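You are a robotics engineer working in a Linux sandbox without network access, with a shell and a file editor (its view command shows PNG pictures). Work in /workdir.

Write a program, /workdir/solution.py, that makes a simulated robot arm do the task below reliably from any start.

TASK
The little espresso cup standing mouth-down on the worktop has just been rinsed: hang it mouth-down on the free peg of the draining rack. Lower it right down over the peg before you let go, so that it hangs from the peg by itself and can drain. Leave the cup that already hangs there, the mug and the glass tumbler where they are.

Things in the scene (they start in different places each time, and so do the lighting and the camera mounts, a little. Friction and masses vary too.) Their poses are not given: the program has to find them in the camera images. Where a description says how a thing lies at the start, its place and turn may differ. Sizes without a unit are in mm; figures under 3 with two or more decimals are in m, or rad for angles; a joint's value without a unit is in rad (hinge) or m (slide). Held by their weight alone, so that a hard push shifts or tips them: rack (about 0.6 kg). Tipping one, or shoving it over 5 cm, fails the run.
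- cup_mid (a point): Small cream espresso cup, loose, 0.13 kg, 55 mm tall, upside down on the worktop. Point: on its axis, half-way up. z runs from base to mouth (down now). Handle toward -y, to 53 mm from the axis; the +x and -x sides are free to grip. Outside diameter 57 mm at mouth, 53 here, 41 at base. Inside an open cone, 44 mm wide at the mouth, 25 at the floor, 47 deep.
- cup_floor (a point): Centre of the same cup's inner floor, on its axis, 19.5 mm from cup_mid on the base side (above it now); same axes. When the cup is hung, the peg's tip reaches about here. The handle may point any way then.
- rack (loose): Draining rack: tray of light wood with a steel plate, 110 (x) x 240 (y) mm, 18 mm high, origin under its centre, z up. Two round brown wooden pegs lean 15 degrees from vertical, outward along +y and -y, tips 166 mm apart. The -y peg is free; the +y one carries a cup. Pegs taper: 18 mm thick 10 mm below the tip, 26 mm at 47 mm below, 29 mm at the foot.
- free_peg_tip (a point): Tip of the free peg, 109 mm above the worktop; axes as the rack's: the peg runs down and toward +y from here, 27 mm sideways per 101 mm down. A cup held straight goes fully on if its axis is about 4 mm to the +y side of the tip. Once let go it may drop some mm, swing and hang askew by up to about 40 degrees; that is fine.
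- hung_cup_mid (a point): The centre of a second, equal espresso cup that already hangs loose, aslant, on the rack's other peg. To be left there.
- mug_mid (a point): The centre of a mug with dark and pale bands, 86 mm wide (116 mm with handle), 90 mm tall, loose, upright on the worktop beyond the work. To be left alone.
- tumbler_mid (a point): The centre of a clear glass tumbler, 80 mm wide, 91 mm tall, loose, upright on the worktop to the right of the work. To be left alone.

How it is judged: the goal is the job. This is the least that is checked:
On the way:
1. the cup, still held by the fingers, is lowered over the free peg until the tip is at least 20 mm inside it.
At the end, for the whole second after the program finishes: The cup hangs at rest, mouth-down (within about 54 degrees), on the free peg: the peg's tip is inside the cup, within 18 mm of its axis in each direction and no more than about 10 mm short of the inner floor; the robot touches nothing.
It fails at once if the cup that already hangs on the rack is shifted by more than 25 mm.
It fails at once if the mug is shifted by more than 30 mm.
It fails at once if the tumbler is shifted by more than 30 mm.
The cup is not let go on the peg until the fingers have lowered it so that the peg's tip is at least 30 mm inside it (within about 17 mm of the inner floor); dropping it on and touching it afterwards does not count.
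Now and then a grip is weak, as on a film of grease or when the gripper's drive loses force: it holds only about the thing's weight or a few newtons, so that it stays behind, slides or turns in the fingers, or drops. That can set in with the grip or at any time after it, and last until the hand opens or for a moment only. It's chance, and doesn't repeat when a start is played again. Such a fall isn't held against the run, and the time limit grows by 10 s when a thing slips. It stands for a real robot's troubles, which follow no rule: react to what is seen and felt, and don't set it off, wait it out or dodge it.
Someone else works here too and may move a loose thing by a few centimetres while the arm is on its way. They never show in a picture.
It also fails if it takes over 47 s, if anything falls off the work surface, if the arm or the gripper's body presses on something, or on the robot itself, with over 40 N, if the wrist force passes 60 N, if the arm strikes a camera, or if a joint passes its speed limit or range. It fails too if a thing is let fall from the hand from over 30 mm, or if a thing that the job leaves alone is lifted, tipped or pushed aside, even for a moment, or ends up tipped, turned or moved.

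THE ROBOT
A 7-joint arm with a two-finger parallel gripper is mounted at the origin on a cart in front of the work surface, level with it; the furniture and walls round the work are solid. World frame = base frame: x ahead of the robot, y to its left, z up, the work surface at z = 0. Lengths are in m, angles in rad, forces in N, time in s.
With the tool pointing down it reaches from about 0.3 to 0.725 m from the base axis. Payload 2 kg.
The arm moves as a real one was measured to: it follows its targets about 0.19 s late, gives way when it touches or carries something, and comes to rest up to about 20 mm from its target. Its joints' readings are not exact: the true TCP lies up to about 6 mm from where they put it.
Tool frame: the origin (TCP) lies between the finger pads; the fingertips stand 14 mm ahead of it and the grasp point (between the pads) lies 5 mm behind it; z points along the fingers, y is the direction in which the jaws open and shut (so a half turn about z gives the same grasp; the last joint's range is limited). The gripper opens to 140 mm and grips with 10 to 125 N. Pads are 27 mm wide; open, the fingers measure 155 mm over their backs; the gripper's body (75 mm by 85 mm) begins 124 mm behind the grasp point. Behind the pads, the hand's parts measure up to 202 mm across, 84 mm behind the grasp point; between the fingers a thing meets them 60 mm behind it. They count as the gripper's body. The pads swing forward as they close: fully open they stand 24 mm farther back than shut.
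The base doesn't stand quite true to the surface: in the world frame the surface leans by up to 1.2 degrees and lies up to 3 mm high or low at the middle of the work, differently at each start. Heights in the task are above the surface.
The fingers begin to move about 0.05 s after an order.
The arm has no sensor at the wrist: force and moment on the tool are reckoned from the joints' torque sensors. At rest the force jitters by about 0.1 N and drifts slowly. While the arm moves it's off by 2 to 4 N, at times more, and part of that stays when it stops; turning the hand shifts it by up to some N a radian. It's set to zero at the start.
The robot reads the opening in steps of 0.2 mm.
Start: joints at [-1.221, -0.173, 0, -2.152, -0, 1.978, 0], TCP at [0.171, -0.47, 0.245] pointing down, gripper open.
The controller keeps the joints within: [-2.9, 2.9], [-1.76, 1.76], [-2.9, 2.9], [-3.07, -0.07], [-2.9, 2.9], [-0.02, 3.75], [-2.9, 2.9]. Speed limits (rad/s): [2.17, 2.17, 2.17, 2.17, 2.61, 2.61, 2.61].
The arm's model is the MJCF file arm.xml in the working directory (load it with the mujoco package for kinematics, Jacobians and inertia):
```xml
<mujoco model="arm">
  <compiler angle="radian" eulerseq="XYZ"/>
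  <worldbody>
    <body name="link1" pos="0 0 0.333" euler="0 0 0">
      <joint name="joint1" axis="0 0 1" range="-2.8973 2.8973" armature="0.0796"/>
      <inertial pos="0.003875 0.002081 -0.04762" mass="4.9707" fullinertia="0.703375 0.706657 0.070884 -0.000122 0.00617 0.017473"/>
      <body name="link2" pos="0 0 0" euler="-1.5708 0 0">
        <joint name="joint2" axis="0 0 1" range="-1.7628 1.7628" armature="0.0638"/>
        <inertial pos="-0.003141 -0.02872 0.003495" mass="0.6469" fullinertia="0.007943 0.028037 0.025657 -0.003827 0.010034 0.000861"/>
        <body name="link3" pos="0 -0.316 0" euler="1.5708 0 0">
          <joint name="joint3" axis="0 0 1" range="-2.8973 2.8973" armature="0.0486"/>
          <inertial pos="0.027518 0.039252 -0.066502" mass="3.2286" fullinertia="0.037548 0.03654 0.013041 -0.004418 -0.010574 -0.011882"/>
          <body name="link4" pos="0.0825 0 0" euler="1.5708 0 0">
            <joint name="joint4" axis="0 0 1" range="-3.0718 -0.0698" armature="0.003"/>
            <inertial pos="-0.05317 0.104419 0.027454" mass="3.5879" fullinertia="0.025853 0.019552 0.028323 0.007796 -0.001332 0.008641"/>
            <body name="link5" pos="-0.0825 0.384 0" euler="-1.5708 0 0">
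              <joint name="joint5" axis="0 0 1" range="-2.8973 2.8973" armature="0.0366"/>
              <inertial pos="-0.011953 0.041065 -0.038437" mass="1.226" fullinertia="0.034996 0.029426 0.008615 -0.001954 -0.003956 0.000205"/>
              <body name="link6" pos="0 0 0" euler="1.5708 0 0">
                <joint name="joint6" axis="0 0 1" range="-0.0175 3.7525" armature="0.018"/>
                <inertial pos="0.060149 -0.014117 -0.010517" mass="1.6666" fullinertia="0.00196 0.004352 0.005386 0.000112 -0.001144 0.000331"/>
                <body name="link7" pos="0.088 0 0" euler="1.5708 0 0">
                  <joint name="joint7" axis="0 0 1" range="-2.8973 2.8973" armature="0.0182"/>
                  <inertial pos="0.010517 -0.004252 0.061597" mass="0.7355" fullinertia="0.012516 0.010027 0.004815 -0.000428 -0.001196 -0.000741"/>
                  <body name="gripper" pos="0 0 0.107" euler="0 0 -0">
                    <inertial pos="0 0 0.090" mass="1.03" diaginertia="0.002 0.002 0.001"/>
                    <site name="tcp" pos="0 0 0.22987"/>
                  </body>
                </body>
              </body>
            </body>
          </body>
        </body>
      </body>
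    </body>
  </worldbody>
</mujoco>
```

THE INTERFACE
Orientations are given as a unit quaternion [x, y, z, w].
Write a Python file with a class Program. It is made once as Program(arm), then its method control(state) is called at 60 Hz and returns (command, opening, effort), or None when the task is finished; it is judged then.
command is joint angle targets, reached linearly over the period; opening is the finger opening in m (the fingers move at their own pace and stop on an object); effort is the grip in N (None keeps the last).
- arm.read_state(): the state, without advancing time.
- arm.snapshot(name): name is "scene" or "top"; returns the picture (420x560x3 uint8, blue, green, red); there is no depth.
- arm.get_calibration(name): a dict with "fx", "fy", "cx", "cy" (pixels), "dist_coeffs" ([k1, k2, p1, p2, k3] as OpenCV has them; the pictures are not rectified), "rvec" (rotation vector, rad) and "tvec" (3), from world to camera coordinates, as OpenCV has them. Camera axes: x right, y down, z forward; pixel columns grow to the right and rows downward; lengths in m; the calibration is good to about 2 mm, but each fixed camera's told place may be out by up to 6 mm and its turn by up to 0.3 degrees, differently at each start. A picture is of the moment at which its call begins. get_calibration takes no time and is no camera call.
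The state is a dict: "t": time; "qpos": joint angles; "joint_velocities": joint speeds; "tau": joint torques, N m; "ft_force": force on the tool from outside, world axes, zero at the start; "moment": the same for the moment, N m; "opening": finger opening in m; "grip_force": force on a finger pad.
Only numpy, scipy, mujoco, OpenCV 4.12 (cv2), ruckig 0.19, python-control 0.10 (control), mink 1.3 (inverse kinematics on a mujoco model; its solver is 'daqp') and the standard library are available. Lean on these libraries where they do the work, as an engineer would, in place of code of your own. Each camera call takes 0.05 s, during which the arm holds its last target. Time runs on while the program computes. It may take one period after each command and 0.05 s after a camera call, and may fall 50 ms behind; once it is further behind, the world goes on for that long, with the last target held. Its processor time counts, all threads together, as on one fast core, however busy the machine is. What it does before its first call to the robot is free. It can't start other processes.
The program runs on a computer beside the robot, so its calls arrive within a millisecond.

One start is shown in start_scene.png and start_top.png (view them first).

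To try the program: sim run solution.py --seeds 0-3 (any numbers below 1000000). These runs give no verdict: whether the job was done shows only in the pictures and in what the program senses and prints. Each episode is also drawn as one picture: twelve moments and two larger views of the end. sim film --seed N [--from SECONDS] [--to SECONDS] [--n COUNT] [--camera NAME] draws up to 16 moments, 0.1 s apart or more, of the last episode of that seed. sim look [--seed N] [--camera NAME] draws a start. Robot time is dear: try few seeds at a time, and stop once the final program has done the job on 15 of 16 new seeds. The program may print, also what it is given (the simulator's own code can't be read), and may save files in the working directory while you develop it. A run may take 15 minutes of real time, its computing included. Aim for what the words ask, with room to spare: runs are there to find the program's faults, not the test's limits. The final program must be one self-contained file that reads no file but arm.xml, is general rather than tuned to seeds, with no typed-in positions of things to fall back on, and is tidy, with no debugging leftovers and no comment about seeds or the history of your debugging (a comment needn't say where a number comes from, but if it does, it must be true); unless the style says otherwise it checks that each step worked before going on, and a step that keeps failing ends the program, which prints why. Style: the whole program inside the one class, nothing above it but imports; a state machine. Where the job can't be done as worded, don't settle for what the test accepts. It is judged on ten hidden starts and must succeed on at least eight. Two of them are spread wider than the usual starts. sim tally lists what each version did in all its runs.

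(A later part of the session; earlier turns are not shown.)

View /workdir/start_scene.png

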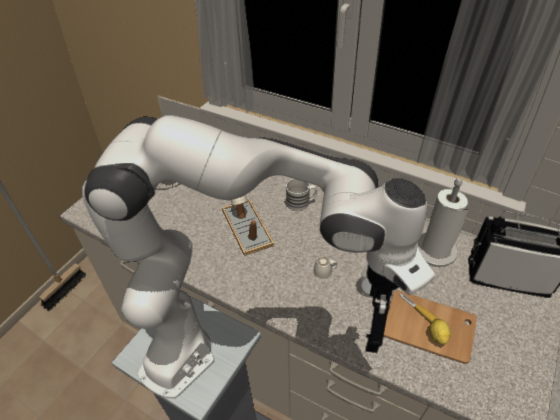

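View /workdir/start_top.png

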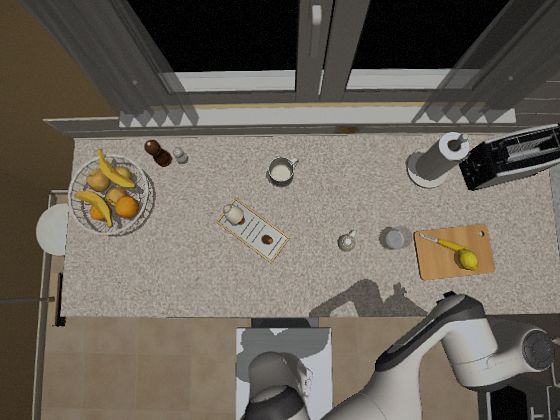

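```bash
cd /workdir; cat > solution.py <<'E'
from collections import deque
from types import SimpleNamespace

import cv2
import mink
import mujoco
import numpy as np
from ruckig import InputParameter, Ruckig, Trajectory
from scipy.linalg import null_space
from scipy.spatial.transform import Rotation


class Program:
    """Hangs the espresso cup mouth-down on the free peg of the draining rack.

    A state machine. Each state is a generator that yields once per control period and
    returns the name of the next state.

    Things are found by ray-casting small models of them and matching these with the
    pictures. A Kalman filter merges the lines of sight to cup, rack and fingers, and so
    also learns the errors of the camera mounts, of the worktop and of the joint readings.

    The cup's frame here: origin at the centre of the mouth, z toward the base, handle on +x.
    """

    DT = 1 / 60
    UP = np.array([0.0, 0.0, 1.0])
    TOOL_DOWN = Rotation.from_euler("x", np.pi)
    SURVEY_JOINTS = np.array([1.25, 0.05, 0.0, -2.05, 0.0, 2.1, 0.6])  # clear of both cameras' views
    MAX_VISITS = {"survey": 6, "approach": 5, "carry": 5, "aim": 7, "insert": 4}

    # The things
    CUP_PROFILE_MM = ((0, 28.5), (10, 28.3), (20, 27.5), (27.5, 26.5), (38, 24.5), (46, 22.2), (51.5, 19.8))
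    CUP_DEPTH = 0.047
    PEG_TIP = np.array([0.0, -0.083, 0.109])
    PEG_LEAN = np.radians(15)

    # The job
    GRIP_FORCE = 50.0
    HOVER_HEIGHT = 0.135  # fingertips above the worktop, before going down to the cup
    CARRY_HEIGHT = 0.155  # cup's mouth above the worktop
    AIM_GAP = 0.035       # cup's mouth above the peg's tip, for the last picture
    SLIP = 0.002          # change of the opening that means that the cup has slid

    # The arm's servo, fitted to recorded motion: springs and dampers on joints and flange
    JOINT_STIFFNESS = np.diag([40.0, 30, 50, 25, 35, 25, 10])
    JOINT_DAMPING = np.diag([5.4, 6.3, 6.2, 5.4, 3.3, 2.4, 1.15])
    FLANGE_STIFFNESS = np.diag([400.0] * 3 + [15] * 3)
    FLANGE_DAMPING = np.diag([33.0] * 3 + [1.6] * 3)
    JOINT_FRICTION = np.array([0.95, 1.0, 0.93, 0.95, 0.74, 0.68, 0.51])

    # Vision
    FINE = 2  # model samples per pixel
    CUP_SEEN, RACK_SEEN, FINGERS_SEEN = 0.5, 0.6, 0.5  # least match scores
    SIGHT_NOISE = 0.0013
    PRIOR_SPREAD = {
        "top": [0.0045] * 3, "scene": [0.0045] * 3,  # displacement of each camera
        "worktop": [0.002, 0.009, 0.009],            # height and two slopes
        "hand": [0.0025] * 3,                        # true TCP less the joints' reading
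        "cup": [1.0] * 3, "rack": [1.0] * 3,         # origins in the world
        "held": [1.0] * 3,                           # cup's origin in the tool frame
    }

    def __init__(self, arm):
        cv2.setNumThreads(1)
        self.arm = arm
        self.build_kinematics()
        self.build_props()
        self.block = {name: slice(3 * i, 3 * i + 3) for i, name in enumerate(self.PRIOR_SPREAD)}
        self.mean = np.zeros(3 * len(self.block))
        self.cov = np.diag(np.ravel(list(self.PRIOR_SPREAD.values())) ** 2)

        self.sensed = arm.read_state()
        self.q_ref = np.array(self.sensed["qpos"])
        self.past_refs = deque([self.q_ref] * 8, maxlen=8)
        self.forces = deque([np.zeros(3)], maxlen=6)
        self.integral = np.zeros(7)
        self.opening = self.sensed["opening"]
        self.held_opening = None  # opening at which the cup is held; None with an empty hand

        self.states = {
            "survey": self.survey, "approach": self.approach, "descend": self.descend,
            "grip": self.grip, "lift": self.lift, "carry": self.carry, "aim": self.aim,
            "insert": self.insert, "release": self.release, "verify": self.verify,
            "recover": self.recover,
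        }
        self.visits = dict.fromkeys(self.states, 0)
        self.trouble = "none"
        self.enter("survey")

    # ------------------------------------------------------------------ state machine

    def control(self, state):
        self.sensed = state
        self.forces.append(np.array(state["ft_force"]))
        while self.running is not None:
            try:
                next(self.running)
                return self.servo(), self.opening, self.GRIP_FORCE
            except StopIteration as end:
                self.enter(end.value)
        return None

    def enter(self, name):
        self.running = None
        if name == "done":
            self.say("done: the cup hangs on the peg")
        elif name == "failed" or self.visits[name] >= self.MAX_VISITS.get(name, np.inf):
            self.say(f"giving up: {self.trouble}")
        else:
            self.visits[name] += 1
            self.running = self.states[name]()

    def setback(self, why, next_state):
        self.trouble = why
        self.say(f"{why} -> {next_state}")
        return next_state

    def say(self, text):
        print(f"[{self.sensed['t']:5.1f} s] {text}")

    # ------------------------------------------------------------------ states

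    def survey(self):
        """With the arm out of the way, find everything in both cameras."""
        yield from self.move_joints(self.SURVEY_JOINTS)
        top, scene = self.look("top"), self.look("scene")
        if not self.find_rack(top, scene):
            return self.setback("the rack is not to be seen", "survey")
        if self.held_opening is not None:
            return "carry"
        if not self.find_cup(top, scene):
            return self.setback("no cup is seen standing mouth-down on the worktop", "survey")
        self.find_bystanders(top)
        return "approach"

    def approach(self):
        """Hover over the cup, line the camera up with the fingers, and see that the cup is still there."""
        self.grasp = self.plan_grasp()
        if self.grasp is None:
            return self.setback("there is no room or reach to grip the cup", "failed")
        self.opening = self.grasp.opening
        yield from self.move_joints(self.grasp.hover_joints)
        yield from self.wait(0.15)
        self.loosen("hand", 0.0015)
        if not self.check_cup_from_hover(self.look("scene")):
            return self.setback("the cup is not where it was", "survey")
        return "descend"

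    def descend(self):
        """Lower the open fingers round the cup, stopping at any touch."""
        yield from self.move_tool(*self.grasp_pose(0.08), speed=0.15)
        yield from self.wait(0.15)
        rest = self.force()
        touched = yield from self.move_tool(*self.grasp_pose(self.grasp.height), speed=0.07,
                                            stop=lambda: self.force()[2] - rest[2] > 6)
        if touched:
            return self.setback("the fingers met something on the way down", "recover")
        yield from self.wait(0.2)
        return "grip"

    def grip(self):
        yield from self.move_fingers(0.054, speed=0.07)
        self.opening = 0.0
        yield from self.wait(0.45)
        if not 0.047 < self.sensed["opening"] < 0.061:
            return self.setback(f"the fingers closed to {1e3 * self.sensed['opening']:.0f} mm, not on the cup's sides",
                                "recover")
        self.held_opening = self.sensed["opening"]
        self.take_cup_in_hand()
        return "lift"

    def lift(self):
        position, turn = self.tool_pose(self.q_ref)
        if (yield from self.move_tool(position + self.CARRY_HEIGHT * self.UP, turn, speed=0.15, stop=self.slipping)):
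            return self.setback("the cup slipped while being lifted", "recover")
        return "carry"

    def carry(self):
        """Bring the cup over the free peg, leaning as the peg does."""
        self.hang = self.plan_hang()
        if self.hang is None:
            return self.setback("there is no room or reach to hang the cup", "recover")
        if (yield from self.move_joints(self.hang.joints, speed=0.9, stop=self.slipping)):
            return self.setback("the cup slipped while being carried", "recover")
        self.loosen("hand", 0.0015)
        return "aim"

    def aim(self):
        """Measure cup and peg in one picture."""
        yield from self.wait(0.2)
        scene = self.look("scene")
        self.sight_fingers(scene)
        if not self.sight_held_cup(scene):
            self.say("held cup not seen")
        shift = self.sight_rack_from_hover(scene)
        if shift is None:
            return self.setback("the rack is not where it was", "survey")
        if shift > 0.008:
            return self.setback("the rack has been moved", "carry")
        return "insert"

    def insert(self):
        """Lower the cup along the peg, yielding sideways, until the tip is felt on its floor."""
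        yield from self.move_tool(*self.hang_pose(-0.012), speed=0.05)
        axis = self.hang.cup_turn.apply(self.UP)
        depth, speed, aside = -0.012, 0.0, np.zeros(3)
        rest = self.force()
        while depth < self.CUP_DEPTH + 0.012:
            if depth < -0.004:
                rest = self.force()
            push = self.force() - rest
            along = push @ axis
            across = push - along * axis
            if along > 3.0:
                break
            speed = min(speed + 0.1 * self.DT, 0.025 if depth < 0.032 else 0.012)
            depth += speed * self.DT
            size = np.linalg.norm(across)
            aside += across / max(size, 1e-9) * np.clip(size - 1.5, 0, 3) * 0.004 * self.DT
            position, turn = self.hang_pose(depth)
            self.q_ref = self.solve(position + aside, turn, self.q_ref, steps=3)[0]
            yield
        self.say(f"depth {1e3 * depth:.1f} real {1e3 * self.peg_depth():.1f} push {push.round(1)} aside {(1e3 * aside).round(1)}")
        self.q_ref = self.past_refs[1]
        self.past_refs.extend([self.q_ref] * 8)
        yield from self.wait(0.2)
        return "release"

    def release(self):
        self.held_opening = None
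        self.opening = self.sensed["opening"]
        yield from self.move_fingers(0.1, speed=0.06)
        yield from self.wait(0.3)
        position, turn = self.tool_pose(self.q_ref)
        yield from self.move_tool(position - 0.085 * turn.apply(self.UP), turn, speed=0.12)
        return "verify"

    def verify(self):
        yield from self.wait(0.5)
        self.look("scene")
        return "done"

    def recover(self):
        """Let go, rise clear and start again."""
        yield from self.wait(0.3)
        self.held_opening = None
        self.opening = self.sensed["opening"]
        yield from self.move_fingers(self.grasp.opening, speed=0.1)
        position, turn = self.tool_pose(self.q_ref)
        yield from self.move_tool([*position[:2], max(position[2], 0.18)], turn, speed=0.15)
        return "survey"

    # ------------------------------------------------------------------ planning

    def plan_grasp(self):
        """The top-down grip across the cup that keeps best clear of the handle and the neighbours."""
        best, best_merit = None, -np.inf
        cup, cup_turn = self.estimate("cup"), self.cup_turn
        for height, opening, loss in ((0.016, 0.086, 0.0), (0.016, 0.076, 0.003), (0.025, 0.074, 0.006)):
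            for off in np.radians(np.arange(-40, 41, 8)):
                turn = cup_turn * self.yawed(off) * self.TOOL_DOWN
                tcp = cup + (height + self.fingertip(0.055)) * self.UP
                self.stage(**self.finger_poses(tcp, turn, opening), **self.neighbour_poses())
                room = self.clearance(("left", "right"), ("rack", "mug", "tumbler"))
                merit = min(room, 0.016) - loss - 0.012 * off ** 2
                if merit > best_merit and room > 0:
                    best, best_merit = SimpleNamespace(turn=turn, height=height, opening=opening), merit
        if best is None:
            return None
        options = []
        for turn in (best.turn, best.turn * self.yawed(np.pi)):
            q, reached = self.solve_afresh(cup + (self.HOVER_HEIGHT + self.fingertip(0.055)) * self.UP, turn)
            if reached:
                options.append((abs(q[6] - 0.3), turn, q))
        if not options:
            return None
        _, best.turn, best.hover_joints = min(options, key=lambda option: option[0])
        return best

    def grasp_pose(self, height):
        """Tool pose that puts the fingertips, once shut on the cup, this high above its mouth."""
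        position = self.estimate("cup") - self.estimate("hand") + (height + self.fingertip(0.055)) * self.UP
        return position, self.grasp.turn

    def plan_hang(self):
        """The cup's turn about the peg, and as much of the peg's lean as the arm can reach."""
        rack_turn = self.yawed(self.rack_yaw)
        sight = self.peg_tip() - self.calibration("scene").eye
        sight = sight[:2] / np.linalg.norm(sight[:2])
        for lean in self.PEG_LEAN * np.array([1, 0.7, 0.35, 0]):
            options = []
            for spin in np.radians(np.arange(0, 360, 15)):
                cup_turn = rack_turn * Rotation.from_euler("x", lean) * self.yawed(spin)
                hang = SimpleNamespace(cup_turn=cup_turn, lean=lean)
                tcp, turn = self.hang_pose(self.CUP_DEPTH, hang)
                self.stage(cup=(tcp + turn.apply(self.estimate("held")), cup_turn),
                           **self.finger_poses(tcp, turn, 0.1), **self.neighbour_poses())
                room = self.clearance(("left", "right", "cup"), ("mug", "tumbler"))
                jaws = turn.apply([0, 1, 0])
                cost = (2 * (jaws[:2] @ sight) ** 2 + 1.5 * (jaws @ rack_turn.apply([0, 1, 0])) ** 2
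                        + 200 * max(0.02 - room, 0) + 0.3 * abs(self.first_guess(tcp, turn)[6]) ** 2 / 3)
                options.append((cost, hang))
            for _, hang in sorted(options, key=lambda option: option[0])[:3]:
                hang.joints, reached = self.solve_afresh(*self.hang_pose(-self.AIM_GAP, hang))
                if reached and self.solve_afresh(*self.hang_pose(-0.05, hang))[1]:
                    return hang
        return None

    def hang_pose(self, depth, hang=None):
        """Tool pose at which the peg's tip is this deep inside the held cup."""
        hang = hang or self.hang
        inward = self.yawed(self.rack_yaw).apply([0, 0.005 * (1 - hang.lean / self.PEG_LEAN), 0])
        mouth = self.peg_tip() + inward - depth * hang.cup_turn.apply(self.UP)
        turn = hang.cup_turn * self.held_turn.inv()
        return mouth - turn.apply(self.estimate("held")) - self.estimate("hand"), turn

    def peg_tip(self):
        return self.estimate("rack") + self.yawed(self.rack_yaw).apply(self.PEG_TIP)

    def held_cup_pose(self):
        position, turn = self.tool_pose(self.sensed["qpos"])
        return position + self.estimate("hand") + turn.apply(self.estimate("held")), turn * self.held_turn

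    def peg_depth(self):
        mouth, turn = self.held_cup_pose()
        return turn.inv().apply(self.peg_tip() - mouth)[2]

    def clearance(self, moving, fixed, enough=0.025):
        """Least distance between two sets of staged props."""
        first, second = (np.flatnonzero(np.isin(self.prop_of, names)) for names in (moving, fixed))
        centres, radii = self.props_data.geom_xpos, self.props.geom_rbound
        gaps = np.linalg.norm(centres[first, None] - centres[second], axis=2) - radii[first, None] - radii[second]
        return min((mujoco.mj_geomDistance(self.props, self.props_data, first[i], second[j], enough, None)
                    for i, j in np.argwhere(gaps < enough)), default=enough)

    # ------------------------------------------------------------------ motion

    def build_kinematics(self):
        self.model = mujoco.MjModel.from_xml_path("arm.xml")
        self.model.opt.gravity[:] = 0  # the arm's own controller carries the weight
        self.data = mujoco.MjData(self.model)
        self.configuration = mink.Configuration(self.model)
        self.tool_task = mink.FrameTask("tcp", "site", position_cost=1.0, orientation_cost=0.5, lm_damping=0.05)
        self.elbow_task = mink.PostureTask(self.model, cost=np.array([0, 0, 0.1, 0, 0, 0, 0]))
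        self.elbow_task.set_target(np.zeros(7))
        self.ik_limits = [mink.ConfigurationLimit(self.model)]
        self.joint_range = self.model.jnt_range + [0.12, -0.12]
        self.joint_range[3, 1] = -0.55  # keeps the elbow from stretching out

    def tool_pose(self, q):
        self.data.qpos[:] = q
        mujoco.mj_kinematics(self.model, self.data)
        site = self.data.site("tcp")
        return site.xpos.copy(), Rotation.from_matrix(site.xmat.reshape(3, 3))

    def solve(self, position, turn, q, steps):
        """Joint angles for a tool pose, starting from q, and whether they reach it."""
        self.configuration.update(q)
        self.tool_task.set_target(mink.SE3(np.r_[turn.as_quat(scalar_first=True), position]))
        for _ in range(steps):
            step = mink.solve_ik(self.configuration, [self.tool_task, self.elbow_task], 1.0, "daqp",
                                 damping=1e-6, limits=self.ik_limits)
            self.configuration.integrate_inplace(step, 1.0)
            if np.abs(step).max() < 1e-4:
                break
        q = self.configuration.q.copy()
        within = np.all((q > self.joint_range[:, 0]) & (q < self.joint_range[:, 1]))
        return q, within and np.abs(self.tool_task.compute_error(self.configuration)).max() < 1e-3

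    def first_guess(self, position, turn):
        bearing = np.arctan2(position[1], position[0])
        x, y, _ = turn.apply([1, 0, 0])
        return np.array([bearing, 0.3, 0, -2.0, 0, 2.3, (bearing - np.arctan2(y, x) + np.pi) % (2 * np.pi) - np.pi])

    def solve_afresh(self, position, turn):
        return self.solve(position, turn, np.clip(self.first_guess(position, turn), *self.joint_range.T), steps=25)

    def servo(self):
        """Joint targets that make the lagging, sticky arm follow q_ref: feed-forward and PI."""
        refs = self.past_refs
        refs.append(self.q_ref)
        velocity = (refs[-1] - refs[-2]) / self.DT
        acceleration = np.clip((refs[-1] - 2 * refs[-2] + refs[-3]) / self.DT ** 2, -6, 6)
        error = refs[1] - self.sensed["qpos"]  # against the reference that is due now, after the dead time
        error_rate = (refs[1] - refs[0]) / self.DT - self.sensed["joint_velocities"]

        self.data.qpos[:], self.data.qvel[:], self.data.qacc[:] = self.q_ref, velocity, acceleration
        mujoco.mj_inverse(self.model, self.data)
        jac = np.zeros((6, 7))
        mujoco.mj_jacBody(self.model, self.data, jac[:3], jac[3:], self.model.body("gripper").id)
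        stiffness = self.JOINT_STIFFNESS + jac.T @ self.FLANGE_STIFFNESS @ jac
        damping = self.JOINT_DAMPING + jac.T @ self.FLANGE_DAMPING @ jac

        self.integral = np.clip(self.integral + 5 * self.DT * stiffness @ np.clip(error, -0.01, 0.01), -3, 3)
        torque = (self.data.qfrc_inverse + damping @ velocity + self.integral
                  + 0.85 * self.JOINT_FRICTION * np.tanh(velocity / 0.005))
        feedback = np.clip(error + 0.05 * error_rate, -0.03, 0.03)
        return np.clip(self.q_ref + np.linalg.solve(stiffness, torque) + feedback, *self.model.jnt_range.T)

    def wait(self, seconds):
        for _ in range(round(seconds / self.DT)):
            yield

    def profile(self, start, goal, speed, acceleration, stop):
        """Yields points of a smooth straight motion, braking once stop() holds; returns whether it did."""
        count = len(start)
        request, path = InputParameter(count), Trajectory(count)
        request.current_position, request.target_position = list(start), list(goal)
        request.max_velocity = list(np.broadcast_to(speed, count))
        request.max_acceleration = list(np.broadcast_to(acceleration, count))
        request.max_jerk = list(np.broadcast_to(acceleration, count) * 8)
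        request.synchronization = Synchronization.Phase
        Ruckig(count).calculate(request, path)
        for time in np.arange(self.DT, path.duration + self.DT, self.DT):
            point, velocity, _ = map(np.array, path.at_time(min(time, path.duration)))
            yield point
            if stop is not None and stop():
                for share in np.linspace(1, 0, 2 + int(np.max(np.abs(velocity) / acceleration) / 3 / self.DT)):
                    point = point + share * velocity * self.DT
                    yield point
                return

    def move_joints(self, goal, speed=1.5, stop=None):
        """Returns whether stop() ended the move."""
        limits = speed * np.array([1, 1, 1, 1, 1.2, 1.2, 1.2])
        for self.q_ref in self.profile(self.q_ref, goal, limits, 2.2 * limits, stop):
            yield
        yield from self.wait(0.15)
        return stop is not None and stop()

    def move_tool(self, position, turn, speed, stop=None):
        """A straight move of the TCP. Returns whether stop() ended it."""
        start, start_turn = self.tool_pose(self.q_ref)
        goal = np.r_[position, (turn * start_turn.inv()).as_rotvec()]
        limits = np.array([speed] * 3 + [0.8] * 3)
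        for point in self.profile(np.r_[start, 0, 0, 0], goal, limits, 4 * limits, stop):
            self.q_ref = self.solve(point[:3], Rotation.from_rotvec(point[3:]) * start_turn, self.q_ref, steps=3)[0]
            yield
        return stop is not None and stop()

    def move_fingers(self, goal, speed):
        while self.opening != goal:
            self.opening = float(np.clip(goal, self.opening - speed * self.DT, self.opening + speed * self.DT))
            yield

    def force(self):
        return np.mean(self.forces, axis=0)

    def slipping(self):
        return abs(self.sensed["opening"] - self.held_opening) > self.SLIP

    @staticmethod
    def yawed(angle):
        return Rotation.from_rotvec([0, 0, angle])

    @staticmethod
    def fingertip(opening):
        """How far the fingertips stand ahead of the TCP; they swing on links 100 mm long."""
        return 0.014 - 0.1 + np.sqrt(0.1 ** 2 - (opening / 2 - 0.005) ** 2)

    # ------------------------------------------------------------------ estimation

    def estimate(self, name):
        return self.mean[self.block[name]].copy()

    def loosen(self, name, spread):
        self.cov[self.block[name], self.block[name]] += spread ** 2 * np.eye(3)

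    def constrain(self, terms, value, noise):
        """Kalman update with: sum of matrix @ block over the terms = value."""
        rows = np.zeros((len(value), len(self.mean)))
        for name, matrix in terms.items():
            rows[:, self.block[name]] = matrix
        gain = np.linalg.solve(rows @ self.cov @ rows.T + noise ** 2 * np.eye(len(value)), rows @ self.cov).T
        self.mean += gain @ (value - rows @ self.mean)
        self.cov -= gain @ rows @ self.cov

    def stand_on_worktop(self, name, near):
        """Forget where a thing was, except that it stands on the worktop."""
        self.mean[self.block[name]] = near
        self.loosen(name, 0.3)
        self.constrain({name: self.UP, "worktop": [-1, 0.55 - near[0], -near[1]]}, np.zeros(1), 0.0003)

    def on_line_of_sight(self, view, match, terms, offset):
        """Update with: offset + sum of matrix @ block lies on the match's ray."""
        across = null_space(match.ray[None]).T
        terms = {name: across @ matrix for name, matrix in {**terms, view.name: -np.eye(3)}.items()}
        self.constrain(terms, across @ (view.told_eye - offset), self.SIGHT_NOISE)
        view.eye = view.told_eye + self.estimate(view.name)

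    def take_cup_in_hand(self):
        """The jaws centre the cup between them and leave it as it stood in the other two directions."""
        position, turn = self.tool_pose(self.sensed["qpos"])
        kept = np.diag([1.0, 0, 1]) @ turn.as_matrix().T
        self.loosen("held", 0.3)
        self.constrain({"held": -np.eye(3), "cup": kept, "hand": -kept}, kept @ position, 0.0008)
        self.held_turn = turn.inv() * self.cup_turn

    # ------------------------------------------------------------------ finding things

    def find_rack(self, top, scene):
        """Search the top picture for the tray's wooden rim, then fit the whole rack in both pictures."""
        warmth, places = self.plan_view(top, top.warmth, 0.018, 0.004)
        warmth = cv2.GaussianBlur(np.clip(warmth - np.median(warmth), -0.1, 0.3), (0, 0), 0.8)
        half = 35
        steps = np.arange(-half, half + 1) * 0.004
        offsets = steps[:, None] + 1j * steps
        finds = []
        for yaw in np.radians(np.arange(0, 180, 4)):
            local = offsets * np.exp(-1j * yaw)
            off_rim = np.maximum(abs(local.real) - 0.052, abs(local.imag) - 0.117)
            ridge = np.exp(-(off_rim / 0.005) ** 2) - 0.4 * np.exp(-(off_rim / 0.0125) ** 2)
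            _, score, _, (col, row) = cv2.minMaxLoc(cv2.matchTemplate(warmth, np.float32(ridge), cv2.TM_CCORR))
            finds.append((score, yaw, places[row + half, col + half]))
        _, yaw, place = max(finds, key=lambda find: find[0])
        yaw = max((yaw, yaw + np.pi), key=lambda end: self.match_rack(top, place, end, 3).score)
        match, yaw = self.fit_rack(top, place, yaw, np.radians(2), 3)
        if match.score < self.RACK_SEEN:
            return False
        self.rack_yaw = yaw
        self.stand_on_worktop("rack", place)
        self.on_line_of_sight(top, match, {"rack": np.eye(3)}, match.lever)
        match = self.match_rack(scene, self.estimate("rack"), yaw, 8)
        if match.score > self.RACK_SEEN:
            self.on_line_of_sight(scene, match, {"rack": np.eye(3)}, match.lever)
        return True

    def find_cup(self, top, scene):
        """Search the top picture for the base (a pale disc in a tan ring), then fit the whole cup."""
        grey, places = self.plan_view(top, top.grey, 0.053, 0.002)
        warmth, _ = self.plan_view(top, top.warmth, 0.053, 0.002)
        radius = np.hypot(*np.mgrid[-9:10, -9:10]) * 0.002
        base = np.float32(radius < 0.016)
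        disc = np.clip((0.0115 - radius) / 0.003, 0, 1)
        kernel = np.float32((disc - np.average(disc, weights=base)) * base)
        mean, square = (cv2.filter2D(layer, -1, base / base.sum()) for layer in (grey, grey ** 2))
        likeness = cv2.filter2D(grey, -1, kernel) / np.sqrt(np.maximum(square - mean ** 2, 1))
        scores = cv2.filter2D(np.log(grey + 10) - warmth, -1, kernel) * np.maximum(likeness, 0) ** 2
        scores[self.over_rack(places)] = 0

        finds = []
        for _ in range(5):
            _, _, _, (col, row) = cv2.minMaxLoc(scores)
            cv2.circle(scores, (col, row), 12, 0, -1)
            place = self.match_cup(top, places[row, col], Rotation.identity(), 2).place
            turn = self.yawed(self.handle_bearing(top, place, np.linspace([0.025, 0.045], [0.041, 0.037], 5), 0.011))
            seen = [self.match_cup(view, place, turn, reach) for view, reach in ((top, 2), (scene, 5))]
            finds.append((seen[0].score + 0.5 * seen[1].score, place, turn, seen))
        _, place, turn, seen = max(finds, key=lambda find: find[0])
        if seen[0].score < self.CUP_SEEN:
            return False
        self.cup_turn = turn
        self.stand_on_worktop("cup", place)
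        for view, match in zip((top, scene), seen):
            if match.score > self.CUP_SEEN:
                self.on_line_of_sight(view, match, {"cup": np.eye(3)}, match.lever)
        return True

    def find_bystanders(self, top):
        """The mug by its rim, the tumbler by its rim and its bluish foot."""
        warmth, places = self.plan_view(top, top.warmth, 0.008, 0.003)
        free = ~self.over_rack(places) & (np.linalg.norm(places - self.estimate("cup"), axis=2) > 0.06)
        scores = self.circle_scores(top, 0.09, 0.041) * (free & (abs(places[..., 1]) < 0.33))
        mug = places.reshape(-1, 3)[scores.argmax()]
        bearing = self.handle_bearing(top, mug, np.linspace([0.05, 0.072], [0.065, 0.072], 4), 0.013)

        coolness = np.median(warmth) - cv2.blur(warmth, (15, 15))
        scores = self.circle_scores(top, 0.091, 0.039) + self.circle_scores(top, 0.008, 0.031) + 4 * coolness
        scores *= free & (places[..., 1] < -0.1) & (np.linalg.norm(places - mug, axis=2) > 0.08)
        tumbler = places.reshape(-1, 3)[scores.argmax()]
        self.bystanders = {"mug": (mug - self.estimate("top") * 0, self.yawed(bearing)), "tumbler": (tumbler, Rotation.identity())}

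    def neighbour_poses(self):
        return {"rack": (self.estimate("rack"), self.yawed(self.rack_yaw)), **self.bystanders}

    def over_rack(self, places):
        centre = self.estimate("rack")
        local = (places[..., 0] - centre[0] + 1j * (places[..., 1] - centre[1])) * np.exp(-1j * self.rack_yaw)
        return (abs(local.real) < 0.07) & (abs(local.imag) < 0.135)

    def sight_fingers(self, view):
        position, _ = self.tool_pose(self.sensed["qpos"])
        match = self.match_fingers(view)
        if match.score > self.FINGERS_SEEN:
            self.on_line_of_sight(view, match, {"hand": np.eye(3)}, position + match.lever)

    def check_cup_from_hover(self, view):
        self.sight_fingers(view)
        match = self.match_cup(view, self.estimate("cup"), self.cup_turn, 4, self.hand_poses())
        return match.score > self.CUP_SEEN and match.shift < 0.006

    def sight_held_cup(self, view):
        position, turn = self.tool_pose(self.sensed["qpos"])
        match = self.match_cup(view, *self.held_cup_pose(), 3, self.hand_poses())
        if match.score < self.CUP_SEEN or match.shift > 0.006:
            return False
        self.on_line_of_sight(view, match, {"hand": np.eye(3), "held": turn.as_matrix()}, position + match.lever)
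        return True

    def sight_rack_from_hover(self, view):
        """Updates the rack's pose; returns how far the peg's tip has moved, or None if the rack is not seen."""
        before = self.peg_tip()
        in_front = {"cup": self.held_cup_pose(), **self.hand_poses()}
        match, yaw = self.fit_rack(view, self.estimate("rack"), self.rack_yaw, np.radians(3), 16, in_front)
        if match.score < self.RACK_SEEN:
            return None
        if np.linalg.norm(match.place - self.estimate("rack")) > 0.005 or abs(yaw - self.rack_yaw) > np.radians(2.5):
            self.rack_yaw = yaw
            self.stand_on_worktop("rack", match.place)
        self.on_line_of_sight(view, match, {"rack": np.eye(3)}, match.lever)
        return np.linalg.norm(self.peg_tip() - before)

    def handle_bearing(self, view, place, back, flank):
        """Direction in which a bright bar stands out; back lists (radius, height) along the handle's top."""
        bearings = np.radians(np.arange(0, 360, 5))
        across = np.array([-flank, -0.003, 0, 0.003, flank])
        flat = (back[:, :1] + 1j * across) * np.exp(1j * bearings)[:, None, None]
        points = place + np.stack(np.broadcast_arrays(flat.real, flat.imag, back[:, 1:]), axis=-1)
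        light = np.log(self.sample(view.grey, self.project(view, points.reshape(len(bearings), -1, 3))) + 1)
        light = light.reshape(flat.shape).mean(axis=1)
        return bearings[np.argmax(light[:, 1:4].mean(axis=1) - 0.5 * light[:, [0, 4]].max(axis=1))]

    def circle_scores(self, view, height, radius):
        """For each place, how much of a level circle round it shows as an edge."""
        light = cv2.GaussianBlur(np.log(self.plan_view(view, view.grey, height, 0.003)[0] + 10), (0, 0), 0.7)
        slope = cv2.Sobel(light, -1, 1, 0) + 1j * cv2.Sobel(light, -1, 0, 1)
        edges = slope ** 2 / (abs(slope) ** 2 + 0.25 ** 2)  # squaring makes light-dark equal dark-light
        steps = np.arange(-18, 19) * 0.003
        offsets = steps + 1j * steps[:, None]
        ring = np.exp(-((abs(offsets) - radius) / 0.003) ** 2)
        kernel = ring * np.exp(2j * np.angle(offsets)) / ring.sum()
        return sum(cv2.filter2D(np.float32(side(edges)), -1, side(kernel)) for side in (np.real, np.imag))

    # ------------------------------------------------------------------ model matching

    def match_cup(self, view, place, turn, reach, in_front=None):
        self.stage(cup=(place, turn), **(in_front or {}))
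        lever = turn.apply([0, 0, 0.03])
        parts, normals = self.cast(view, place + lever, 14)
        foot = parts == "foot"
        body = foot | (parts == "china")
        cover = self.blur(body)

        def spread(layer):
            return self.blur(layer * body) / np.maximum(cover, 1e-3)

        weight = np.clip((cover - 0.6) / 0.4, 0, 1)
        shade = spread(np.where(foot, 0.75, 1) * (1 + np.maximum(normals[..., 2], 0)))
        side_light = [spread(normals[..., 0]), spread(normals[..., 1])]
        scores = (self.correlate(view, view.grey, place + lever, reach, shade, weight, side_light)
                  + 0.3 * self.correlate(view, view.warmth, place + lever, reach, spread(foot), weight))
        return self.best_match(view, place, lever, scores)

    def match_rack(self, view, place, yaw, reach, in_front=None):
        self.stage(rack=(place, self.yawed(yaw)), **(in_front or {}))
        lever = 0.03 * self.UP
        parts, _ = self.cast(view, place + lever, 46)
        tint = self.blur((parts == "wood") + 1.6 * (parts == "peg") - 0.3 * (parts == "plate"))
        rack = np.isin(parts, ("wood", "peg", "plate"))
        weight = np.clip(4 * self.blur(rack, 1.5), 0, 1) * (self.blur(~rack & (parts != "none")) < 0.1)
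        return self.best_match(view, place, lever, self.correlate(view, view.warmth, place + lever, reach, tint, weight))

    def fit_rack(self, view, place, yaw, step, reach, in_front=None):
        """Best match and yaw of the rack, climbing in yaw from the given pose."""
        matches = {k: self.match_rack(view, place, yaw + k * step, reach, in_front) for k in (-1, 0, 1)}
        for _ in range(10):
            best = max(matches, key=lambda k: matches[k].score)
            untried = {best - 1, best + 1} - set(matches)
            if not untried:
                yaw += step * (best + self.vertex(*(matches[best + k].score for k in (-1, 0, 1))))
                break
            k = untried.pop()
            matches[k] = self.match_rack(view, place, yaw + k * step, reach, in_front)
        return self.match_rack(view, matches[best].place, yaw, 3, in_front), yaw

    def match_fingers(self, view):
        position, turn = self.tool_pose(self.sensed["qpos"])
        place, lever = position + self.estimate("hand"), turn.apply([0, 0, -0.035])
        self.stage(**self.hand_poses())
        parts, _ = self.cast(view, place + lever, 34)
        weight = np.clip(4 * self.blur(parts == "finger", 1.5), 0, 1)
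        dark = -np.minimum(view.grey, 0.7 * np.percentile(view.grey, 75))
        black = self.blur(parts != "none")
        return self.best_match(view, place, lever, self.correlate(view, dark, place + lever, 7, black, weight))

    def correlate(self, view, layer, centre, reach, pattern, weight, unknown=()):
        """Weighted correlation of a pattern with the picture at each shift, any mix of the unknown patterns removed."""
        half = len(pattern) // (2 * self.FINE)
        patch = self.sample(layer, self.pixel_grid(view, centre, half + reach), cv2.INTER_CUBIC)
        patch -= patch.mean()
        root = np.sqrt(weight)
        basis, upper = np.linalg.qr(np.stack([(b * root).ravel() for b in (1, *unknown, pattern)], axis=1))
        *explained, wanted = (cv2.matchTemplate(patch, np.float32(b.reshape(root.shape) * root), cv2.TM_CCORR)
                              for b in (basis * np.sign(np.diag(upper))).T)
        energy = cv2.matchTemplate(patch ** 2, np.float32(weight), cv2.TM_CCORR) - sum(e ** 2 for e in explained)
        return wanted / np.sqrt(np.maximum(energy, 1e-6))

    def best_match(self, view, place, lever, scores):
        """The peak of the scores as a ray through the point place + lever, and as a new place at the same height."""
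        row, col = np.add(np.unravel_index(scores[1:-1, 1:-1].argmax(), np.subtract(scores.shape, 2)), 1)
        peak = [col + self.vertex(*scores[row, col - 1:col + 2]), row + self.vertex(*scores[row - 1:row + 2, col])]
        centre = place + lever
        ray = self.rays(view, self.project(view, centre) + (np.array(peak) - len(scores) // 2) / self.FINE)[0]
        return SimpleNamespace(score=float(scores[row, col]), ray=ray, lever=lever,
                               shift=np.linalg.norm(np.cross(ray, centre - view.eye)),
                               place=view.eye + ray * (centre[2] - view.eye[2]) / ray[2] - lever)

    @staticmethod
    def vertex(before, at, after):
        """Where the parabola through three evenly spaced values peaks."""
        return float(np.clip(0.5 * (before - after) / min(before - 2 * at + after, -1e-9), -1, 1))

    def blur(self, layer, pixels=0.55):
        return cv2.GaussianBlur(np.float32(layer), (0, 0), pixels * self.FINE)

    # ------------------------------------------------------------------ cameras

    def calibration(self, name):
        told = self.arm.get_calibration(name)
        turn = cv2.Rodrigues(np.array(told["rvec"], float))[0]
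        eye = -turn.T @ told["tvec"]
        return SimpleNamespace(
            name=name, turn=turn, told_eye=eye, eye=eye + self.estimate(name),
            matrix=np.array([[told["fx"], 0, told["cx"]], [0, told["fy"], told["cy"]], [0, 0, 1]]),
            distortion=np.array(told["dist_coeffs"], float))

    def look(self, name):
        view = self.calibration(name)
        picture = np.float32(self.arm.snapshot(name))
        view.grey = picture.mean(axis=2)
        view.warmth = (picture[..., 2] - picture[..., 0]) / (view.grey + 20)
        return view

    @staticmethod
    def project(view, points):
        local = (points - view.eye) @ view.turn.T
        x, y = local[..., 0] / local[..., 2], local[..., 1] / local[..., 2]
        k1, k2, p1, p2, k3 = view.distortion
        r2 = x * x + y * y
        scale = 1 + r2 * (k1 + r2 * (k2 + r2 * k3)) + 2 * (p1 * y + p2 * x)
        return np.stack([x * scale + p2 * r2, y * scale + p1 * r2], axis=-1) * np.diag(view.matrix)[:2] + view.matrix[:2, 2]

    @staticmethod
    def rays(view, pixels):
        flat = cv2.undistortPoints(pixels.reshape(-1, 1, 2), view.matrix, view.distortion)[:, 0]
        rays = np.c_[flat, np.ones(len(flat))] @ view.turn
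        return rays / np.linalg.norm(rays, axis=1, keepdims=True)

    @staticmethod
    def sample(layer, pixels, interpolation=cv2.INTER_LINEAR):
        return cv2.remap(layer, np.float32(pixels), None, interpolation, borderMode=cv2.BORDER_REPLICATE)

    def pixel_grid(self, view, centre, half):
        steps = np.arange(-half * self.FINE, half * self.FINE + 1) / self.FINE
        return np.stack(np.meshgrid(steps, steps), axis=-1) + self.project(view, centre)

    def plan_view(self, view, layer, height, step):
        """The worktop within the arm's reach as seen at one height (rows x, columns y), and the places under it."""
        x, y = np.meshgrid(np.arange(0.22, 0.85, step), np.arange(-0.5, 0.56, step), indexing="ij")
        places = np.stack([x, y, np.zeros_like(x)], axis=-1)
        return self.sample(layer, self.project(view, places + height * self.UP)), places

    # ------------------------------------------------------------------ models of the things

    def build_props(self):
        """Models, in mm, for ray casting and clearance; each geom is labelled with the part that it shows."""
        spec, kinds, labels = mujoco.MjSpec(), mujoco.mjtGeom, []

        def add(prop, part, kind, **shape):
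            body = spec.body(prop) or spec.worldbody.add_body(name=prop, mocap=True)
            body.add_geom(name=str(len(labels)), type=kind, **shape)
            labels.append((prop, part))

        def box(prop, part, centre, half, roll=0):
            add(prop, part, kinds.mjGEOM_BOX, pos=np.divide(centre, 1e3), size=np.divide(half, 1e3),
                quat=Rotation.from_euler("x", roll, degrees=True).as_quat(scalar_first=True))

        def rods(prop, part, points, radius, kind=kinds.mjGEOM_CAPSULE):
            for start, end in zip(points, points[1:]):
                add(prop, part, kind, fromto=np.r_[start, end] / 1e3, size=[radius / 1e3, 0, 0])

        def turned(prop, part, outline, sides, **pose):
            angles = np.linspace(0, 2 * np.pi, sides, endpoint=False)
            corners = [(r * np.cos(a), r * np.sin(a), z) for z, r in outline for a in angles]
            mesh = spec.add_mesh(name=str(len(labels)), uservert=np.ravel(corners) / 1e3)
            add(prop, part, kinds.mjGEOM_MESH, meshname=mesh.name, **pose)

        turned("cup", "china", self.CUP_PROFILE_MM, 28)
        rods("cup", "foot", [(13.6 * np.cos(a), 13.6 * np.sin(a), 52) for a in np.linspace(0, 2 * np.pi, 11)], 2.6)
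        rods("cup", "handle", [(27, 0, 9), (46, 0, 10), (46, 0, 23), (37, 0, 34), (26, 0, 39)], 7)

        box("rack", "plate", (0, 0, 7), (50, 115, 7))
        for side in (-1, 1):
            box("rack", "wood", (52 * side, 0, 9), (3, 120, 9))
            box("rack", "wood", (0, 117 * side, 9), (55, 3, 9))
            turned("rack", "peg", ((0, 3), (-3, 7), (-10, 9), (-47, 13), (-100, 14.5)), 12, pos=self.PEG_TIP * [1, side, 1],
                   quat=Rotation.from_euler("x", side * self.PEG_LEAN).as_quat(scalar_first=True))
        rods("rack", "hung cup", [(0, 72, 82), (0, 92, 86)], 40)

        rods("mug", "mug", [(0, 0, 0), (0, 0, 90)], 43, kinds.mjGEOM_CYLINDER)
        box("mug", "mug", (55, 0, 47), (18, 9, 32))
        rods("tumbler", "glass", [(0, 0, 0), (0, 0, 91)], 40, kinds.mjGEOM_CYLINDER)

        for finger in ("left", "right"):  # origin at the tip of the pad's face, y outward
            box(finger, "finger", (0, 3.75, -33), (13.5, 3.75, 33))
            box(finger, "finger", (0, 7, -61), (13.5, 6.5, 24))
            box(finger, "finger", (0, 18, -82), (13.5, 12.5, 7))
            box(finger, "link", (0, 24.5, -125), (13.5, 5.5, 45), roll=-1)
            box(finger, "link", (0, -4, -125), (17, 5.5, 46), roll=-15)

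        self.props = spec.compile()
        self.props_data = mujoco.MjData(self.props)
        labels = [labels[int(self.props.geom(i).name)] for i in range(self.props.ngeom)]
        self.prop_of = np.array([prop for prop, _ in labels])
        self.part_of = np.array([part for _, part in labels] + ["none"])  # a ray that misses has geom -1

    def finger_poses(self, tcp, turn, opening):
        tip = [0, opening / 2, self.fingertip(opening)]
        sides = {"left": turn, "right": turn * self.yawed(np.pi)}
        return {name: (tcp + side.apply(tip), side) for name, side in sides.items()}

    def hand_poses(self):
        position, turn = self.tool_pose(self.sensed["qpos"])
        return self.finger_poses(position + self.estimate("hand"), turn, self.sensed["opening"])

    def stage(self, **poses):
        """Put the named props at their poses and the others out of sight."""
        self.props_data.mocap_pos[:] = 50 * self.UP
        for name, (position, turn) in poses.items():
            index = self.props.body(name).mocapid[0]
            self.props_data.mocap_pos[index] = position
            self.props_data.mocap_quat[index] = turn.as_quat(scalar_first=True)
        mujoco.mj_kinematics(self.props, self.props_data)

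    def cast(self, view, centre, half):
        """Parts and surface normals of the staged props in a square of the picture round a point."""
        pixels = self.pixel_grid(view, centre, half)
        rays = self.rays(view, pixels)
        count = len(rays)
        geoms, normals = np.zeros(count, np.int32), np.zeros(3 * count)
        mujoco.mj_multiRay(self.props, self.props_data, view.eye, rays.ravel(), None, True, -1,
                           geoms, np.zeros(count), normals, count, 5.0)
        return self.part_of[geoms].reshape(pixels.shape[:2]), normals.reshape(*pixels.shape[:2], 3)
E
sed -i 's/import InputParameter, Ruckig, Trajectory/import InputParameter, Ruckig, Synchronization, Trajectory/; s/ - self.estimate("top") \* 0//' solution.py
cat > dev/tail.py <<'E'


import pickle as _pk, traceback as _tb
_Base = Program
class Program(_Base):
    def __init__(s, arm):
        s.L = dict(log=[], shots=[], ev=[], cal={n: arm.get_calibration(n) for n in ('top', 'scene')}); s.name = ''; s.ML=[]
        class A:
            read_state = staticmethod(arm.read_state); get_calibration = staticmethod(arm.get_calibration)
            def snapshot(_, n):
                im = arm.snapshot(n)
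                keep = {k: getattr(s, k) for k in ('rack_yaw','cup_turn','held_turn','bystanders','held_opening','hang','grasp') if hasattr(s, k)}
                s.L['shots'].append(dict(cam=n, img=im, state=s.name, sensed=s.sensed, mean=s.mean.copy(), cov=s.cov.copy(), keep=keep)); return im
        _Base.__init__(s, A())
    def enter(s, name):
        s.name = name; s.L['ev'].append((s.sensed['t'], name)); _Base.enter(s, name)
    def on_line_of_sight(s, view, match, terms, offset):
        s.ML.append(f"{view.name[0]}:{list(terms)[-1]} {match.score:.2f}/{1e3*match.shift:.1f}")
        _Base.on_line_of_sight(s, view, match, terms, offset)
    def check_cup_from_hover(s, view):
        r=_Base.check_cup_from_hover(s, view)
        m = s.match_cup(view, s.estimate("cup"), s.cup_turn, 4, s.hand_poses()); s.ML.append(f"chk {m.score:.2f}/{1e3*m.shift:.1f}"); return r
    def save(s):
        print(' '.join(f'{n}@{t:.1f}' for t, n in s.L['ev'])); print(' | '.join(s.ML))
        key = int(abs(s.L['cal']['top']['tvec'][1]) * 1e6); print('key', key)
        _pk.dump(s.L, open(f'runs/{key}.pkl', 'wb'))
    def control(s, st):
        try: r = _Base.control(s, st)
        except Exception: print(_tb.format_exc()); r = None
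        s.L['log'].append((st, s.q_ref.copy(), s.name))
        if r is None or (st['t'] > 46 and not hasattr(s,'saved')): s.saved=1; s.save()
        return r
E
cat > dev/go.sh <<'E'
#!/bin/bash
cd /workdir; mkdir -p runs; cat solution.py dev/tail.py > dev/logged.py; sim run dev/logged.py --seeds $1 2>&1 | sed 's/peaks (forces smoothed over 0.04 s; joint_speed as a share of its limit)//' | tee -a dev/all.log
E
chmod +x dev/go.sh
cat > dev/off.py <<'E'
import sys;sys.path.insert(0,'.')
from solution import *
import glob,pickle,time
class A:
    def __init__(s,d):s.d=d
    def read_state(s):return s.d['state']
    def get_calibration(s,n):return s.d['cal'][n]
    def snapshot(s,n):return s.d['img'][n][0]
for f in sorted(glob.glob('data/L*'))+sorted(glob.glob('data/g*')):
    p=Program(A(pickle.load(open(f,'rb'))));t0=time.time();t,s=p.look('top'),p.look('scene')
    a=p.find_rack(t,s);b=p.find_cup(t,s);p.find_bystanders(t);t1=time.time();p.grasp=g=p.plan_grasp();t2=time.time()
    p.sensed=dict(qpos=p.solve_afresh(*p.grasp_pose(g.height))[0]);p.take_cup_in_hand();h=p.plan_hang();t3=time.time()
    print(f[5:10],a,b,p.estimate('cup').round(3),p.bystanders['tumbler'][0][:2].round(2),p.peg_tip()[:2].round(2),g.opening,g.height,np.degrees((p.cup_turn.inv()*g.turn*p.TOOL_DOWN.inv()).as_rotvec()[2]).round(),h and (np.degrees(h.lean).round(),h.joints.round(1)),np.round([t1-t0,t2-t1,t3-t2],2))
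E
OMP_NUM_THREADS=1 python dev/off.py
```

```text
L5247 True True [ 0.631 -0.169  0.   ] [ 0.43 -0.36] [0.44 0.07] 0.086 0.016 180.0 (np.float64(15.0), array([-0. , -0.4,  0. , -2.6,  0.3,  2.3, -1. ])) [0.63 0.02 0.03]
L5257 True True [ 0.421 -0.055 -0.   ] [ 0.47 -0.37] [0.44 0.1 ] 0.086 0.016 -180.0 (np.float64(15.0), array([ 0. , -0.3, -0. , -2.5,  0.3,  2.2, -1.3])) [0.67 0.02 0.02]
L5315 True True [ 0.462 -0.168 -0.   ] [ 0.44 -0.37] [0.41 0.13] 0.086 0.016 0.0 (np.float64(15.0), array([ 0.2, -0.5,  0. , -2.7,  0.3,  2.4, -0.8])) [0.65 0.02 0.02]
L5327 True True [ 0.554 -0.053  0.   ] [ 0.43 -0.39] [0.48 0.09] 0.086 0.016 -180.0 (np.float64(15.0), array([ 0.1, -0.4,  0. , -2.6,  0.2,  2.5, -0.8])) [0.64 0.02 0.03]
L5336 True True [ 0.444 -0.068  0.001] [ 0.49 -0.36] [0.4  0.18] 0.086 0.016 -180.0 (np.float64(15.0), array([ 0.3, -0.5,  0. , -2.8,  0.2,  2.4, -0.8])) [0.66 0.02 0.03]
L5355 True True [ 0.637 -0.296  0.003] [ 0.48 -0.35] [0.43 0.29] 0.086 0.016 -180.0 (np.float64(15.0), array([ 0.8, -0.1,  0. , -2.4, -0.3,  2.3,  0.5])) [0.67 0.02 0.03]
L5395 True True [ 0.564 -0.146  0.001] [ 0.48 -0.39] [0.49 0.21] 0.086 0.016 0.0 (np.float64(15.0), array([ 0.2, -0.1, -0. , -2.3,  0.3,  2.2, -1. ])) [0.63 0.02 0.02]
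L5415 True True [ 0.613 -0.315 -0.002] [ 0.44 -0.38] [0.51 0.32] 0.086 0.016 -180.0 (np.float64(15.0), array([ 0.7,  0.2,  0. , -1.9, -0.3,  2.1, -0.3])) [0.7  0.03 0.03]
L5415 True True [ 0.607 -0.301  0.002] [ 0.43 -0.34] [0.55 0.18] 0.086 0.016 180.0 (np.float64(15.0), array([ 0.2,  0.4, -0. , -1.6,  0.1,  1.8,  0. ])) [0.67 0.02 0.02]
L5485 True True [ 0.542 -0.09  -0.001] [ 0.48 -0.38] [0.62 0.29] 0.086 0.016 0.0 (np.float64(15.0), array([ 0.6,  0.5,  0. , -1.5, -0.3,  1.9, -0.2])) [0.84 0.02 0.03]
L5599 True True [ 0.424 -0.057  0.   ] [ 0.48 -0.38] [0.67 0.14] 0.086 0.016 -0.0 (np.float64(15.0), array([ 0.1,  0.8,  0. , -0.9,  0.2,  1.5, -0.1])) [0.73 0.03 0.04]
L5671 True True [ 0.508 -0.129  0.001] [ 0.49 -0.37] [0.57 0.28] 0.086 0.016 -0.0 (np.float64(15.0), array([ 0.6,  0.4,  0. , -1.6, -0.3,  1.9, -0.4])) [0.74 0.02 0.03]
g000. True True [ 0.624 -0.185  0.   ] [ 0.46 -0.37] [0.49 0.25] 0.086 0.016 -180.0 (np.float64(15.0), array([ 0.6,  0.2,  0. , -1.9, -0.2,  1.9, -0.3])) [0.8  0.03 0.04]
g001. True True [ 0.538 -0.128 -0.   ] [ 0.48 -0.38] [0.65 0.3 ] 0.086 0.016 180.0 (np.float64(15.0), array([ 0.6,  0.7, -0. , -1.1, -0.3,  1.7, -0.4])) [1.   0.02 0.03]
g002. True True [ 0.623 -0.216  0.   ] [ 0.44 -0.35] [ 0.63 -0.02] 0.086 0.016 164.0 (np.float64(15.0), array([-0.2,  0.4, -0. , -1.5,  0.2,  1.8, -0.7])) [0.94 0.03 0.04]
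g003. True True [ 0.428 -0.022 -0.   ] [ 0.44 -0.34] [0.58 0.17] 0.086 0.016 -0.0 (np.float64(15.0), array([ 0.4,  0.3,  0. , -1.8, -0.3,  2. , -0.3])) [0.93 0.02 0.03]
g004. True True [ 0.539 -0.163  0.   ] [ 0.46 -0.36] [0.66 0.25] 0.086 0.016 180.0 (np.float64(15.0), array([ 0.5,  0.6, -0. , -1.3, -0.3,  1.8, -0.4])) [0.91 0.02 0.03]
g005. True True [0.496 0.019 0.   ] [ 0.46 -0.39] [0.46 0.16] 0.086 0.016 0.0 (np.float64(15.0), array([ 0.4, -0.4, -0. , -2.6, -0.2,  2.5,  0. ])) [0.81 0.03 0.03]
g006. True True [ 0.587 -0.212  0.   ] [ 0.43 -0.37] [0.57 0.06] 0.086 0.016 180.0 (np.float64(15.0), array([ 0. , -0.1, -0. , -2.4,  0.2,  2.5, -0.7])) [0.85 0.02 0.04]
g007. True True [ 0.428 -0.134  0.001] [ 0.44 -0.36] [0.65 0.17] 0.086 0.016 -0.0 (np.float64(15.0), array([ 0.2,  0.8,  0. , -0.9,  0.1,  1.5, -0.2])) [0.92 0.03 0.03]
g008. True True [ 0.522 -0.077 -0.001] [ 0.44 -0.38] [0.48 0.27] 0.086 0.016 -180.0 (np.float64(15.0), array([ 0.6, -0.1,  0. , -2.3, -0.3,  2.3,  0.4])) [0.95 0.03 0.03]
g009. True True [ 0.535 -0.065 -0.   ] [ 0.45 -0.36] [0.66 0.28] 0.086 0.016 0.0 (np.float64(5.0), array([ 0.4,  0.7,  0. , -1.1,  0. ,  1.7, -0.1])) [0.84 0.02 0.16]
g010. True True [ 0.501 -0.124  0.   ] [ 0.46 -0.35] [0.53 0.18] 0.086 0.016 0.0 (np.float64(15.0), array([ 0.5, -0.1,  0. , -2.3, -0.3,  2.3,  0.4])) [0.79 0.03 0.04]
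g011. True True [ 0.458 -0.002 -0.   ] [ 0.48 -0.36] [0.56 0.28] 0.086 0.016 -180.0 (np.float64(15.0), array([ 0.6,  0.2, -0. , -1.9, -0.3,  2.2,  0.2])) [0.83 0.03 0.03]
g012. True True [ 0.602  0.038 -0.   ] [ 0.46 -0.39] [0.42 0.22] 0.086 0.016 0.0 (np.float64(15.0), array([ 0.5, -0.4, -0. , -2.7, -0.1,  2.5,  0. ])) [0.79 0.02 0.03]
g013. True True [ 0.589 -0.204  0.002] [ 0.43 -0.35] [0.62 0.19] 0.086 0.016 -180.0 (np.float64(15.0), array([ 0.4,  0.5,  0. , -1.5, -0.2,  1.8, -0.5])) [0.83 0.03 0.04]
g014. True True [ 0.543 -0.261  0.   ] [ 0.42 -0.35] [0.68 0.17] 0.086 0.016 -180.0 (np.float64(10.0), array([ 0.3,  0.8, -0. , -1. , -0.1,  1.6, -0.2])) [0.83 0.03 0.11]
g015. True True [ 0.631 -0.163  0.004] [ 0.43 -0.36] [0.45 0.07] 0.086 0.016 180.0 (np.float64(15.0), array([-0. , -0.4,  0. , -2.6,  0.3,  2.3, -1. ])) [0.76 0.03 0.04]
g016. True True [ 0.444 -0.068  0.001] [ 0.49 -0.36] [0.4  0.18] 0.086 0.016 -180.0 (np.float64(15.0), array([ 0.3, -0.5,  0. , -2.8,  0.2,  2.4, -0.8])) [0.77 0.02 0.04]
g017. True True [ 0.571 -0.015 -0.   ] [ 0.44 -0.39] [0.49 0.36] 0.086 0.016 -180.0 (np.float64(15.0), array([ 0.7,  0.4,  0. , -1.6, -0.2,  1.8, -0.3])) [0.87 0.03 0.04]
g018. True True [ 0.611 -0.311  0.   ] [ 0.44 -0.38] [0.51 0.32] 0.086 0.016 -180.0 (np.float64(15.0), array([ 0.7,  0.2,  0. , -1.9, -0.3,  2.1, -0.3])) [0.92 0.03 0.03]
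g019. True True [ 0.565 -0.145  0.002] [ 0.48 -0.39] [0.49 0.21] 0.086 0.016 0.0 (np.float64(15.0), array([ 0.2, -0.1, -0. , -2.3,  0.3,  2.2, -1. ])) [0.82 0.02 0.03]
g020. True True [ 0.542 -0.089 -0.001] [ 0.48 -0.37] [0.62 0.29] 0.086 0.016 0.0 (np.float64(15.0), array([ 0.6,  0.5,  0. , -1.5, -0.3,  1.9, -0.2])) [0.68 0.02 0.03]
g021. True True [ 0.508 -0.129  0.   ] [ 0.49 -0.37] [0.57 0.28] 0.086 0.016 -0.0 (np.float64(15.0), array([ 0.6,  0.4,  0. , -1.6, -0.3,  1.9, -0.4])) [0.7  0.02 0.03]
g022. True True [ 0.423 -0.057 -0.   ] [ 0.48 -0.38] [0.68 0.14] 0.086 0.016 -0.0 (np.float64(15.0), array([ 0.1,  0.8,  0. , -0.9,  0.2,  1.5, -0.1])) [0.87 0.02 0.05]
g023. True True [ 0.64  -0.304  0.009] [ 0.48 -0.35] [0.43 0.29] 0.086 0.016 -180.0 (np.float64(15.0), array([ 0.8, -0.1,  0. , -2.4, -0.3,  2.3,  0.5])) [1.02 0.03 0.04]
g024. True True [ 0.421 -0.055 -0.   ] [ 0.47 -0.37] [0.44 0.1 ] 0.086 0.016 -180.0 (np.float64(15.0), array([ 0. , -0.3, -0. , -2.5,  0.3,  2.2, -1.3])) [1.   0.03 0.04]
g025. True True [ 0.462 -0.168 -0.   ] [ 0.44 -0.37] [0.41 0.13] 0.086 0.016 0.0 (np.float64(15.0), array([ 0.2, -0.5,  0. , -2.7,  0.3,  2.4, -0.8])) [0.81 0.02 0.03]
g026. True True [ 0.554 -0.053  0.   ] [ 0.43 -0.39] [0.48 0.09] 0.086 0.016 -180.0 (np.float64(15.0), array([ 0.1, -0.4,  0. , -2.6,  0.2,  2.5, -0.8])) [0.86 0.03 0.04]
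g027. True True [ 0.608 -0.303  0.   ] [ 0.43 -0.34] [0.55 0.18] 0.086 0.016 180.0 (np.float64(15.0), array([ 0.2,  0.4, -0. , -1.6,  0.1,  1.8, -0. ])) [1.06 0.03 0.04]
```

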